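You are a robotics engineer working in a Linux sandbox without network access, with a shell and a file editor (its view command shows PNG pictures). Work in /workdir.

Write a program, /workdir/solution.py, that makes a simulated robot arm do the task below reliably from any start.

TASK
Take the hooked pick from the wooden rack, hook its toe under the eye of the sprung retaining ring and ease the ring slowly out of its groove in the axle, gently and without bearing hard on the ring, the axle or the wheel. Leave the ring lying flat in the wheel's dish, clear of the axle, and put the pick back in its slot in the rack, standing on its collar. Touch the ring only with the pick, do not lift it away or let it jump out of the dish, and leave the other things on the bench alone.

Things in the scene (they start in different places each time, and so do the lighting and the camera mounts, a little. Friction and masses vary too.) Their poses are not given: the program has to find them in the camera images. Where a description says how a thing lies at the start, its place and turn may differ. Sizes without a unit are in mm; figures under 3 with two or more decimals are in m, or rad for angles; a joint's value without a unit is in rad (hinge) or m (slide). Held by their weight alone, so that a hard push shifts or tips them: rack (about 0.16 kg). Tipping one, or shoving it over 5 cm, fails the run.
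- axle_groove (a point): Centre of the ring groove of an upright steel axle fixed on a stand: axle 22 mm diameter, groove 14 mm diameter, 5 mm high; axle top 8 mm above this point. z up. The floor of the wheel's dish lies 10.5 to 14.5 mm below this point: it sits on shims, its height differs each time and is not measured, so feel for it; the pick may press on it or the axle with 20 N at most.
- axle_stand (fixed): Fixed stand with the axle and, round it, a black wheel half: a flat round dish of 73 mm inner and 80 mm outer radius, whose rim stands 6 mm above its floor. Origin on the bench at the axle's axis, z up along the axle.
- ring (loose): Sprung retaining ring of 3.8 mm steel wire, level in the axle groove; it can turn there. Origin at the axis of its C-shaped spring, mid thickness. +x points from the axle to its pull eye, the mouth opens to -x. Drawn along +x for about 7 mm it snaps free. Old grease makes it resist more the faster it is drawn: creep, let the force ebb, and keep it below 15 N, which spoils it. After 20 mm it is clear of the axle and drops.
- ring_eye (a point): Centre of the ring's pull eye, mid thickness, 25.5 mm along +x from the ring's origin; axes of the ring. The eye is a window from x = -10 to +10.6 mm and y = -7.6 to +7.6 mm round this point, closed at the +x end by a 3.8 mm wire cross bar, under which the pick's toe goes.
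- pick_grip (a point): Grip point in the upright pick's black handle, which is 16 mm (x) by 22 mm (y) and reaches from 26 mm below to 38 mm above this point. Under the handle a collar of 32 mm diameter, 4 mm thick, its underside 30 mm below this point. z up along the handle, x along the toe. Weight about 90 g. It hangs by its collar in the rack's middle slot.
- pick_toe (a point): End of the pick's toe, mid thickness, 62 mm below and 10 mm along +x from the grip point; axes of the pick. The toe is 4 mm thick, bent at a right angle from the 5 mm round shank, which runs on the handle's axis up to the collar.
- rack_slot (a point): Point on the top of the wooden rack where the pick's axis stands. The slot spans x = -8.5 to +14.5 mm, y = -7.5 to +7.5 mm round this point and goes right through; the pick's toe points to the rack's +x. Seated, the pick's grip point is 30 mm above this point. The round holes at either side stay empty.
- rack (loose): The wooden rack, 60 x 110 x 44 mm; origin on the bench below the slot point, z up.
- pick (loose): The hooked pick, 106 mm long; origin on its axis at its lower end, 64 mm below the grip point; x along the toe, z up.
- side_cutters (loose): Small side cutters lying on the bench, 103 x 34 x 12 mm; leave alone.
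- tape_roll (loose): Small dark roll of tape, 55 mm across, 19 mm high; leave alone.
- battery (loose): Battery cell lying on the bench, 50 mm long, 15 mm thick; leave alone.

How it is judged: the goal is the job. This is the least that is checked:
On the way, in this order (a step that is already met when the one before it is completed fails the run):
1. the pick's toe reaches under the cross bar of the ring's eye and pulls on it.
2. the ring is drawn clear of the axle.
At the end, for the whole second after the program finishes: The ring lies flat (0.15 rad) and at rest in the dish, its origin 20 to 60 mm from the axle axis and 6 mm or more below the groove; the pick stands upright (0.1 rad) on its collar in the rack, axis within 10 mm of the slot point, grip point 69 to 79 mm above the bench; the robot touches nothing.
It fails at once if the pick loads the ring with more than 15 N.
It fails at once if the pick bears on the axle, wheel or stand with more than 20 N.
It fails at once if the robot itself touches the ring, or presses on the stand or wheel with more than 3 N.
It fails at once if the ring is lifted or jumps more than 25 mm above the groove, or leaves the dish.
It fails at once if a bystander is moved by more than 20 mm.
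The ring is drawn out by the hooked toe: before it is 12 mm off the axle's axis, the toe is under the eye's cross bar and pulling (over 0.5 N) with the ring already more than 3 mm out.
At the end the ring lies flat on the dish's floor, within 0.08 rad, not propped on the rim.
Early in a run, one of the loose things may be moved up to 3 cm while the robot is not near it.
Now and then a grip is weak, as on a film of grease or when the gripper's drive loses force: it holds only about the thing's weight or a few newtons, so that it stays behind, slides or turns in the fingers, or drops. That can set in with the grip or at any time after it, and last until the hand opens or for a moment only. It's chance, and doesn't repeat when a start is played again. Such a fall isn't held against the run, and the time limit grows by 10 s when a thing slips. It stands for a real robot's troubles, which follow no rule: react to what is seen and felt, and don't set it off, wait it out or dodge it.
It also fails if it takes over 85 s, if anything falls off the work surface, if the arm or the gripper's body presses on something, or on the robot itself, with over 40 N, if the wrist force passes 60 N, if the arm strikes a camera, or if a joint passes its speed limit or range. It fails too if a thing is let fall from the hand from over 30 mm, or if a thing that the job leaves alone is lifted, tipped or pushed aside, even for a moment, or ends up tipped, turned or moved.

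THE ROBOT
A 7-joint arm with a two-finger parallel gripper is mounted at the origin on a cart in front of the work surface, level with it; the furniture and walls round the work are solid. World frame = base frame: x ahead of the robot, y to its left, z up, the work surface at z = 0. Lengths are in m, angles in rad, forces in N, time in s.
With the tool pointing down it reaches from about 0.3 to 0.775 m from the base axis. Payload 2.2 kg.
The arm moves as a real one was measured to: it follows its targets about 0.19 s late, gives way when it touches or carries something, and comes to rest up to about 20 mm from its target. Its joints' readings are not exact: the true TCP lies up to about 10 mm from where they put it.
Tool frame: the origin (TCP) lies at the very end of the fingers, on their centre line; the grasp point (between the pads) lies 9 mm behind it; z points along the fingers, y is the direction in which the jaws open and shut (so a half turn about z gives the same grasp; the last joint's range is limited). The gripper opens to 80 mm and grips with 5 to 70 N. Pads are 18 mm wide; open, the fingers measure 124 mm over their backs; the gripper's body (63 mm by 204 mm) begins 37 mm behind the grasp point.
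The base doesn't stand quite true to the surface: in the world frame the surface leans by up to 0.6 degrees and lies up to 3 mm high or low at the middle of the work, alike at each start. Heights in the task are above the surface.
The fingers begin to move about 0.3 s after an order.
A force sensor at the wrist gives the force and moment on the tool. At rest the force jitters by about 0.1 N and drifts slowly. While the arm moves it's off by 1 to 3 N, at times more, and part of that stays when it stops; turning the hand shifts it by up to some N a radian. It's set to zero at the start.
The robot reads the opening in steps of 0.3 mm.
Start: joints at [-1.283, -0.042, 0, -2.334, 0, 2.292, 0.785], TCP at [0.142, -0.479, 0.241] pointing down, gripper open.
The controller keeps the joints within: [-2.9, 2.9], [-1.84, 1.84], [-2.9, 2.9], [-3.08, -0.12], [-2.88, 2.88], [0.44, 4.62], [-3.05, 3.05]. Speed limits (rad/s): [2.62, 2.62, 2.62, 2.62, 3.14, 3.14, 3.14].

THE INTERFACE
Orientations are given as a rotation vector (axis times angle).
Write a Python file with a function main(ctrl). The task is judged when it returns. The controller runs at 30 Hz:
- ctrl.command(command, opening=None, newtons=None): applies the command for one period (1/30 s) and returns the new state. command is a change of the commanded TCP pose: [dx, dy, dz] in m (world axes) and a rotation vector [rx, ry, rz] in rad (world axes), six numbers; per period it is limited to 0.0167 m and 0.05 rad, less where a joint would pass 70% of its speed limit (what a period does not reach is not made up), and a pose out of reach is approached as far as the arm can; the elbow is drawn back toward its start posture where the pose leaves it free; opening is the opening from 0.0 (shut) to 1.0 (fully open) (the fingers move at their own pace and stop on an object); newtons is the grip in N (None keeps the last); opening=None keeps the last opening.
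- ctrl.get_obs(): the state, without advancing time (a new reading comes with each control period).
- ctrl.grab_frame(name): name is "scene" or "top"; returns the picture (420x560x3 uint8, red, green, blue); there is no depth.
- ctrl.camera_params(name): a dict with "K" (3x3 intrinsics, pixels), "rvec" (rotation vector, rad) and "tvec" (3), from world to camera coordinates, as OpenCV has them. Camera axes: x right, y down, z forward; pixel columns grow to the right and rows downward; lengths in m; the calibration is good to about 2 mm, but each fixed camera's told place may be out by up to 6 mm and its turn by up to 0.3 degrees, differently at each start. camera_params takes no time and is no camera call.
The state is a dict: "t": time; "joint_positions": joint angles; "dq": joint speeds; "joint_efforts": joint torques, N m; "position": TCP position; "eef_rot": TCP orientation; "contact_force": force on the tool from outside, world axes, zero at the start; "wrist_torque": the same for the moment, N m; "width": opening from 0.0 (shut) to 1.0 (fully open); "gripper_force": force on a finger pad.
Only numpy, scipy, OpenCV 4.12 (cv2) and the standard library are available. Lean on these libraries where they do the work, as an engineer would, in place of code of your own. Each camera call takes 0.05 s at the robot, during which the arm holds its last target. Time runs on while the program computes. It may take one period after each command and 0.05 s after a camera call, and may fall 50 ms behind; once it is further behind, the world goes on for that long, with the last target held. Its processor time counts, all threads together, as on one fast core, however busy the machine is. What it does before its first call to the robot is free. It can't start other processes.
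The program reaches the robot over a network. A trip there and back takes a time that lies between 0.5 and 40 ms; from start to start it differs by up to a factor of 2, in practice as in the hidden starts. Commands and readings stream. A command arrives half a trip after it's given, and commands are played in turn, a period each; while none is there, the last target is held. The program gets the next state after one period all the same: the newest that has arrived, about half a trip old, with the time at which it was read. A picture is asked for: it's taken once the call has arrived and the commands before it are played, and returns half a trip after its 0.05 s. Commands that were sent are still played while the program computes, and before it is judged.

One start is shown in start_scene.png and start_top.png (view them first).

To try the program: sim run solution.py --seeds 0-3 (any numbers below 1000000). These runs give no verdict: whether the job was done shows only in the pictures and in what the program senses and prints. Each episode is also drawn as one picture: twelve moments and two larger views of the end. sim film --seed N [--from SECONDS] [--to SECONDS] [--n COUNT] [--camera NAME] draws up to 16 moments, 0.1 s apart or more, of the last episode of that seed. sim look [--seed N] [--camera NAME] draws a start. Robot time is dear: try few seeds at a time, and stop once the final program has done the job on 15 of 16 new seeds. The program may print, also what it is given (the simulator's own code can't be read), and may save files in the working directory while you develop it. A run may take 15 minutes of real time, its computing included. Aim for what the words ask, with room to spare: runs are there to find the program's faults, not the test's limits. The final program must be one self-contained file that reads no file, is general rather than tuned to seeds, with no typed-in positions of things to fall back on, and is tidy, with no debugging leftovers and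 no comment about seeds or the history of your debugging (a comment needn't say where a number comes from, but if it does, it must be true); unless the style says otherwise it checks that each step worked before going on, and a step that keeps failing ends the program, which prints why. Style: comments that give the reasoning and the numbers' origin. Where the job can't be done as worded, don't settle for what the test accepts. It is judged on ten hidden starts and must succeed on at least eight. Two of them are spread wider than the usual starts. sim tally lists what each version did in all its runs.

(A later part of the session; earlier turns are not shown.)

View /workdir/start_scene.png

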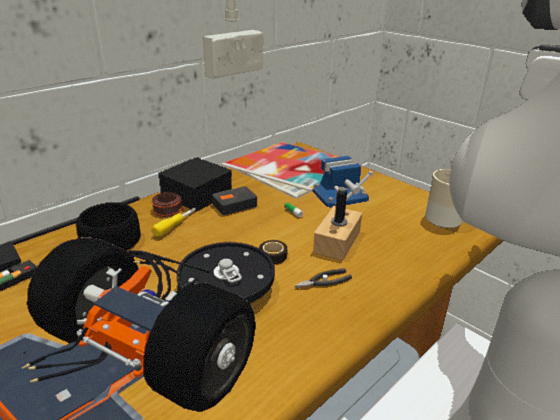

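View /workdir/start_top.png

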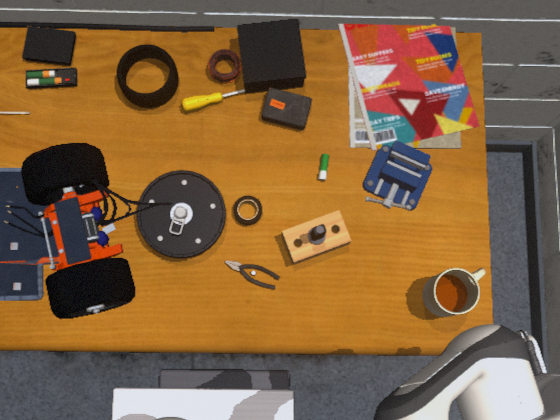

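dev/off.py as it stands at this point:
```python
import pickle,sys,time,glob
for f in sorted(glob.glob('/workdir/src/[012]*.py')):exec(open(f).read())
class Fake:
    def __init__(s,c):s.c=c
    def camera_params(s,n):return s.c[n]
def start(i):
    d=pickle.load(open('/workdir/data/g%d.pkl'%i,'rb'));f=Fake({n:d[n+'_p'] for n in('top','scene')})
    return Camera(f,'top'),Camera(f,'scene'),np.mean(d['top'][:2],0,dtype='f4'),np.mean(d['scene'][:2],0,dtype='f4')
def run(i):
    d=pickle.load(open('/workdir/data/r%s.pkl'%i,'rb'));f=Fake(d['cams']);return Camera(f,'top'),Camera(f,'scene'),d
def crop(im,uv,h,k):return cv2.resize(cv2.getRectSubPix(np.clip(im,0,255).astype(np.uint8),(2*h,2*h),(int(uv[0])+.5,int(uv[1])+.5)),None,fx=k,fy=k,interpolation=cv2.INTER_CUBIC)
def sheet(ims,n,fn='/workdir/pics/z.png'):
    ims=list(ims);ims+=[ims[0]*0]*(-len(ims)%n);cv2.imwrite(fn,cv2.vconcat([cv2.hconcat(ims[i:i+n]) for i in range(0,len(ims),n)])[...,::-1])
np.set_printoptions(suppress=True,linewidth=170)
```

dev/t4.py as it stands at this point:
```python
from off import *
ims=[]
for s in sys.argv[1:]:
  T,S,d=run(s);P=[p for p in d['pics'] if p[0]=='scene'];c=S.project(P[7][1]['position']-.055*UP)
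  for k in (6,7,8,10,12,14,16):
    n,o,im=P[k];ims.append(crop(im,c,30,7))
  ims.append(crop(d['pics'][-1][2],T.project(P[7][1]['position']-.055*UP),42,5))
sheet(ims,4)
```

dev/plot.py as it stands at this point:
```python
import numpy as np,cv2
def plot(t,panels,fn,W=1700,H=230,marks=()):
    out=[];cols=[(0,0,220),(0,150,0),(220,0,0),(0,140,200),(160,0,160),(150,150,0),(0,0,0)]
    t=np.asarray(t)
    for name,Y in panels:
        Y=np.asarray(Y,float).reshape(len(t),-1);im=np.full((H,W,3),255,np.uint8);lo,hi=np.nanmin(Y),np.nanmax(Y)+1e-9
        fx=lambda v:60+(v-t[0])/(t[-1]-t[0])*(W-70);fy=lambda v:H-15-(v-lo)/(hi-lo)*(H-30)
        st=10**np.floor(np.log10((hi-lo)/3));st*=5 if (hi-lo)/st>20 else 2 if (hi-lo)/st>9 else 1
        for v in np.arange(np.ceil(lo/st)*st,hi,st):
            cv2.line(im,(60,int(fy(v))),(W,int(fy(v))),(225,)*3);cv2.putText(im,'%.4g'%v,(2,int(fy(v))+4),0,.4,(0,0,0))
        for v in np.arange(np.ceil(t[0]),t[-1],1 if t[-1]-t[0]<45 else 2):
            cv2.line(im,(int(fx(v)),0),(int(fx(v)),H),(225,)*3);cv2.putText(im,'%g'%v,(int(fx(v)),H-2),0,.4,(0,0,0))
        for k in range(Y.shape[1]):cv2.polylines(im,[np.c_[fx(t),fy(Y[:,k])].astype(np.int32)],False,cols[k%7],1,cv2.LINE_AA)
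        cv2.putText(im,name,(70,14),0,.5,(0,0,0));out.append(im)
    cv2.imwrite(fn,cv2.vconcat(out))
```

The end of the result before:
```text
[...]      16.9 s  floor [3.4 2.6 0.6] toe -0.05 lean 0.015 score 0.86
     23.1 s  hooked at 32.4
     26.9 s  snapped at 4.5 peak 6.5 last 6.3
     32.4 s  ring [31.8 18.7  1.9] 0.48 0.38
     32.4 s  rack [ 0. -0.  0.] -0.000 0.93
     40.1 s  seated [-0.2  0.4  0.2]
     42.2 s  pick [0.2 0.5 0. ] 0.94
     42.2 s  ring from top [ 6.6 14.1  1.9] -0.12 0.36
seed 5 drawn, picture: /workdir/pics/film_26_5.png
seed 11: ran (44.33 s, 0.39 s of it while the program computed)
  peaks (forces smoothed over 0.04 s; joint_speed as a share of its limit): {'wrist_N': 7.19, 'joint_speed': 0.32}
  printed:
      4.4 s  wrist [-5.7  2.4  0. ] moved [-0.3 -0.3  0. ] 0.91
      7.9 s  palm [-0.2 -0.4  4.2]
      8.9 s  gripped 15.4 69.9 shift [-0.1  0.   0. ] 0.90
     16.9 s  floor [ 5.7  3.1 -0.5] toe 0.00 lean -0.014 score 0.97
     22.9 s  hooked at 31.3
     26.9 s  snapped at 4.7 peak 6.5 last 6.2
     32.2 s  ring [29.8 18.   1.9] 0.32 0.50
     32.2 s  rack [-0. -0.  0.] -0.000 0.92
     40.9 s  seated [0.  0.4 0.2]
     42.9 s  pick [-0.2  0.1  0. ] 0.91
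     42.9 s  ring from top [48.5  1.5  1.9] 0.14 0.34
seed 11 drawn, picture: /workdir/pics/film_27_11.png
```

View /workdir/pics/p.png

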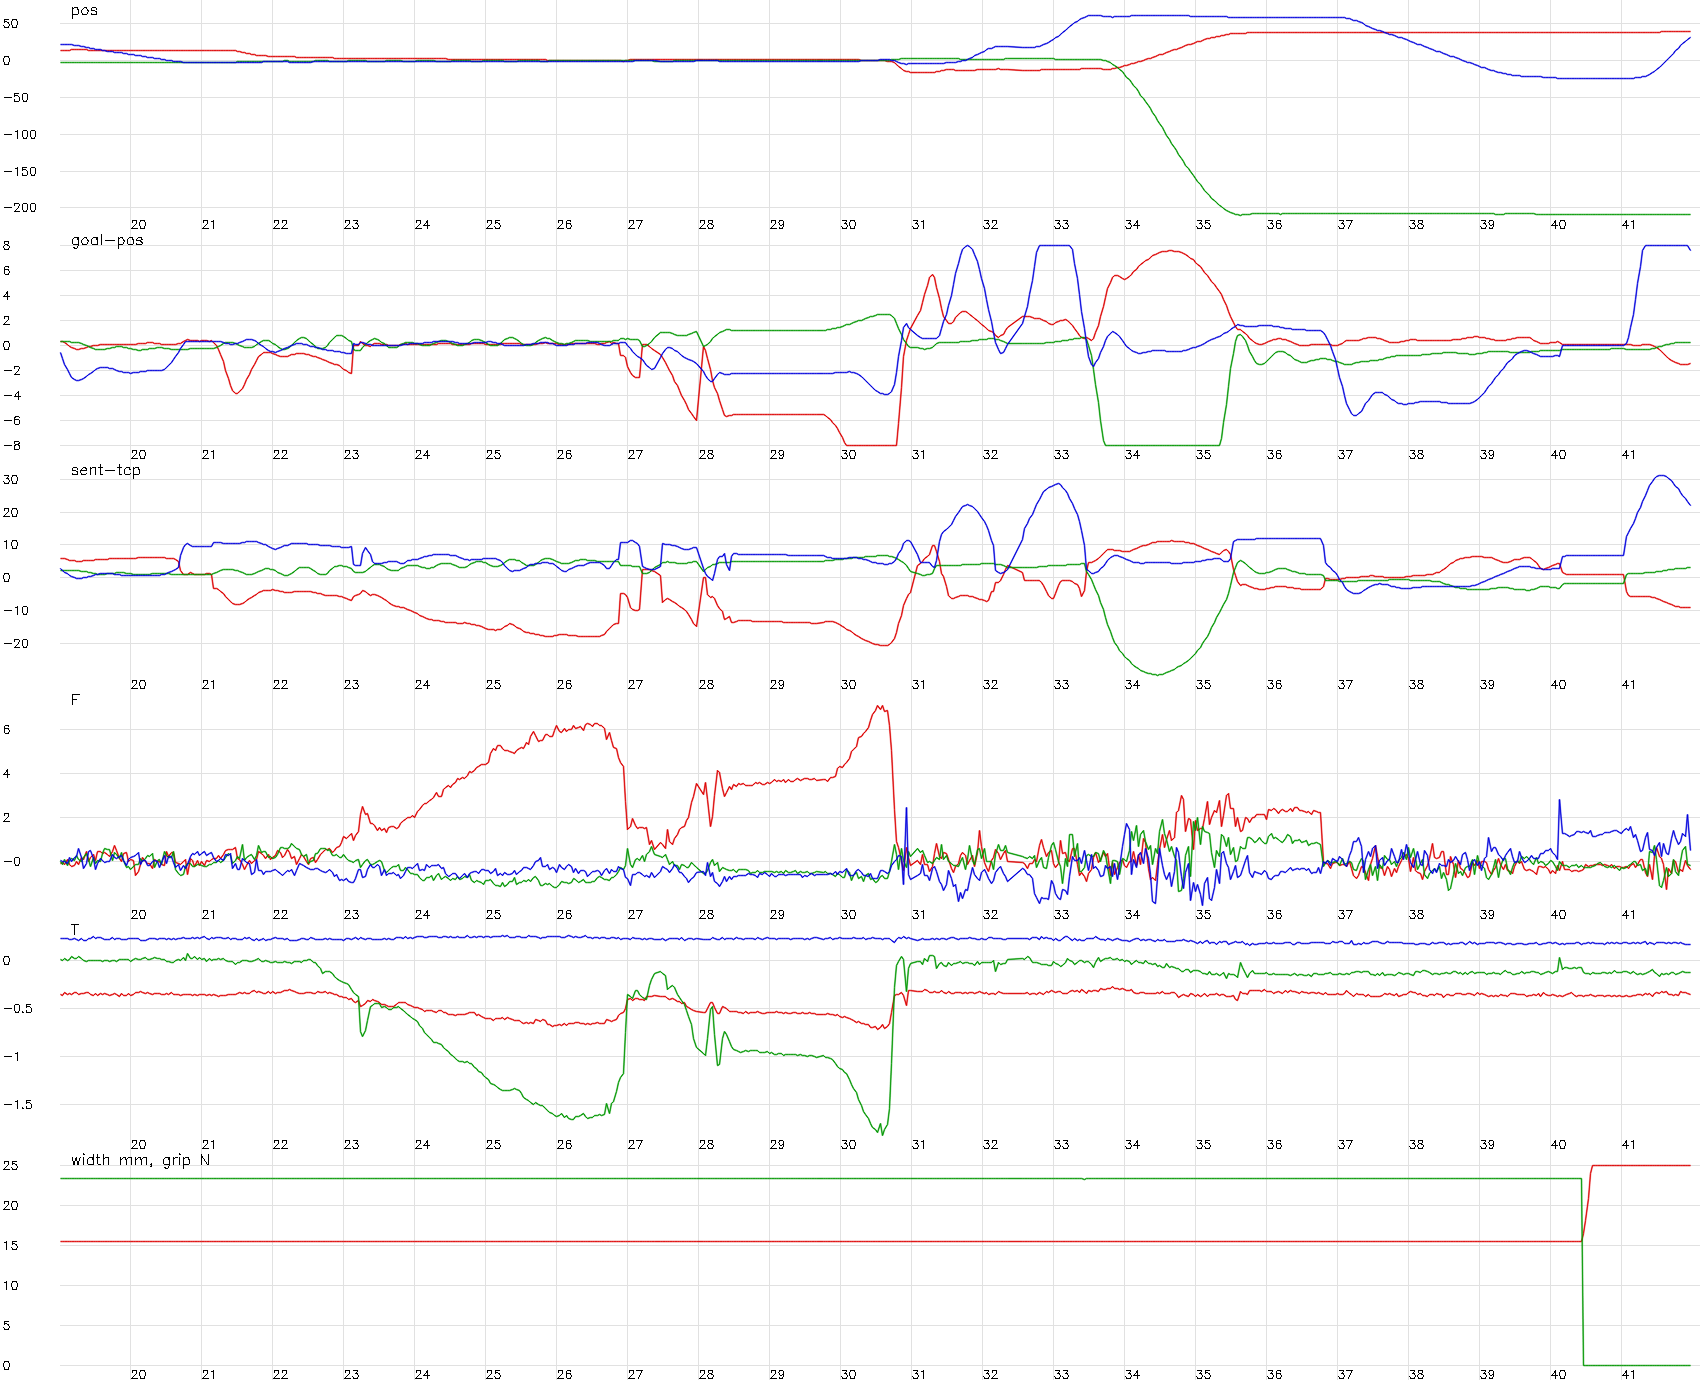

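```bash
cd /workdir; cat > dev/t4.py <<'E'
from off import *
ims=[]
for s in sys.argv[1:]:
  T,S,d=run(s);P=[p for p in d['pics'] if p[0]=='scene'];c=S.project(P[6][1]['position']-.055*UP)
  for k in (6,7,8,9,10,12):
    n,o,im=P[k];ims.append(crop(im,c,35,4))
  ims.append(crop(d['pics'][-1][2],T.project(P[6][1]['position']-.055*UP),70,2))
sheet(ims,7)
E
python3 dev/t4.py 4 5 11
cat > dev/pull.py <<'E'
from off import *
from plot import plot
T,S,d=run(sys.argv[1]);O=[o for o in d['obs'] if float(sys.argv[2])<o[0]['t']<float(sys.argv[3])]
t=[o[0]['t'] for o in O];p=np.array([o[0]['position']+Rotation.from_rotvec(o[0]['eef_rot']).apply(o[2]) for o in O])
e=-Rotation.from_rotvec(O[0][0]['eef_rot']).apply([0,1,0]);n=np.cross(UP,e);B=np.c_[e,n,UP];p=(p-p[0])@B*1e3
M=np.array([o[0]['wrist_torque'] for o in O]);F=np.array([o[0]['contact_force']-o[4] for o in O])
plot(t,[('r,n,z',p),('n z',p[:,1:]),('v',np.clip(np.gradient(p[:,0],t),-5,10)),('sent',np.array([o[3]-o[0]['position'] for o in O])@B*1e3),('F',np.c_[F@B*[-1,1,1],(M-M[0])@n/.26])],'/workdir/pics/p.png',H=270)
E
python3 dev/pull.py 11 22 32
```

View /workdir/pics/z.png

View /workdir/pics/p.png

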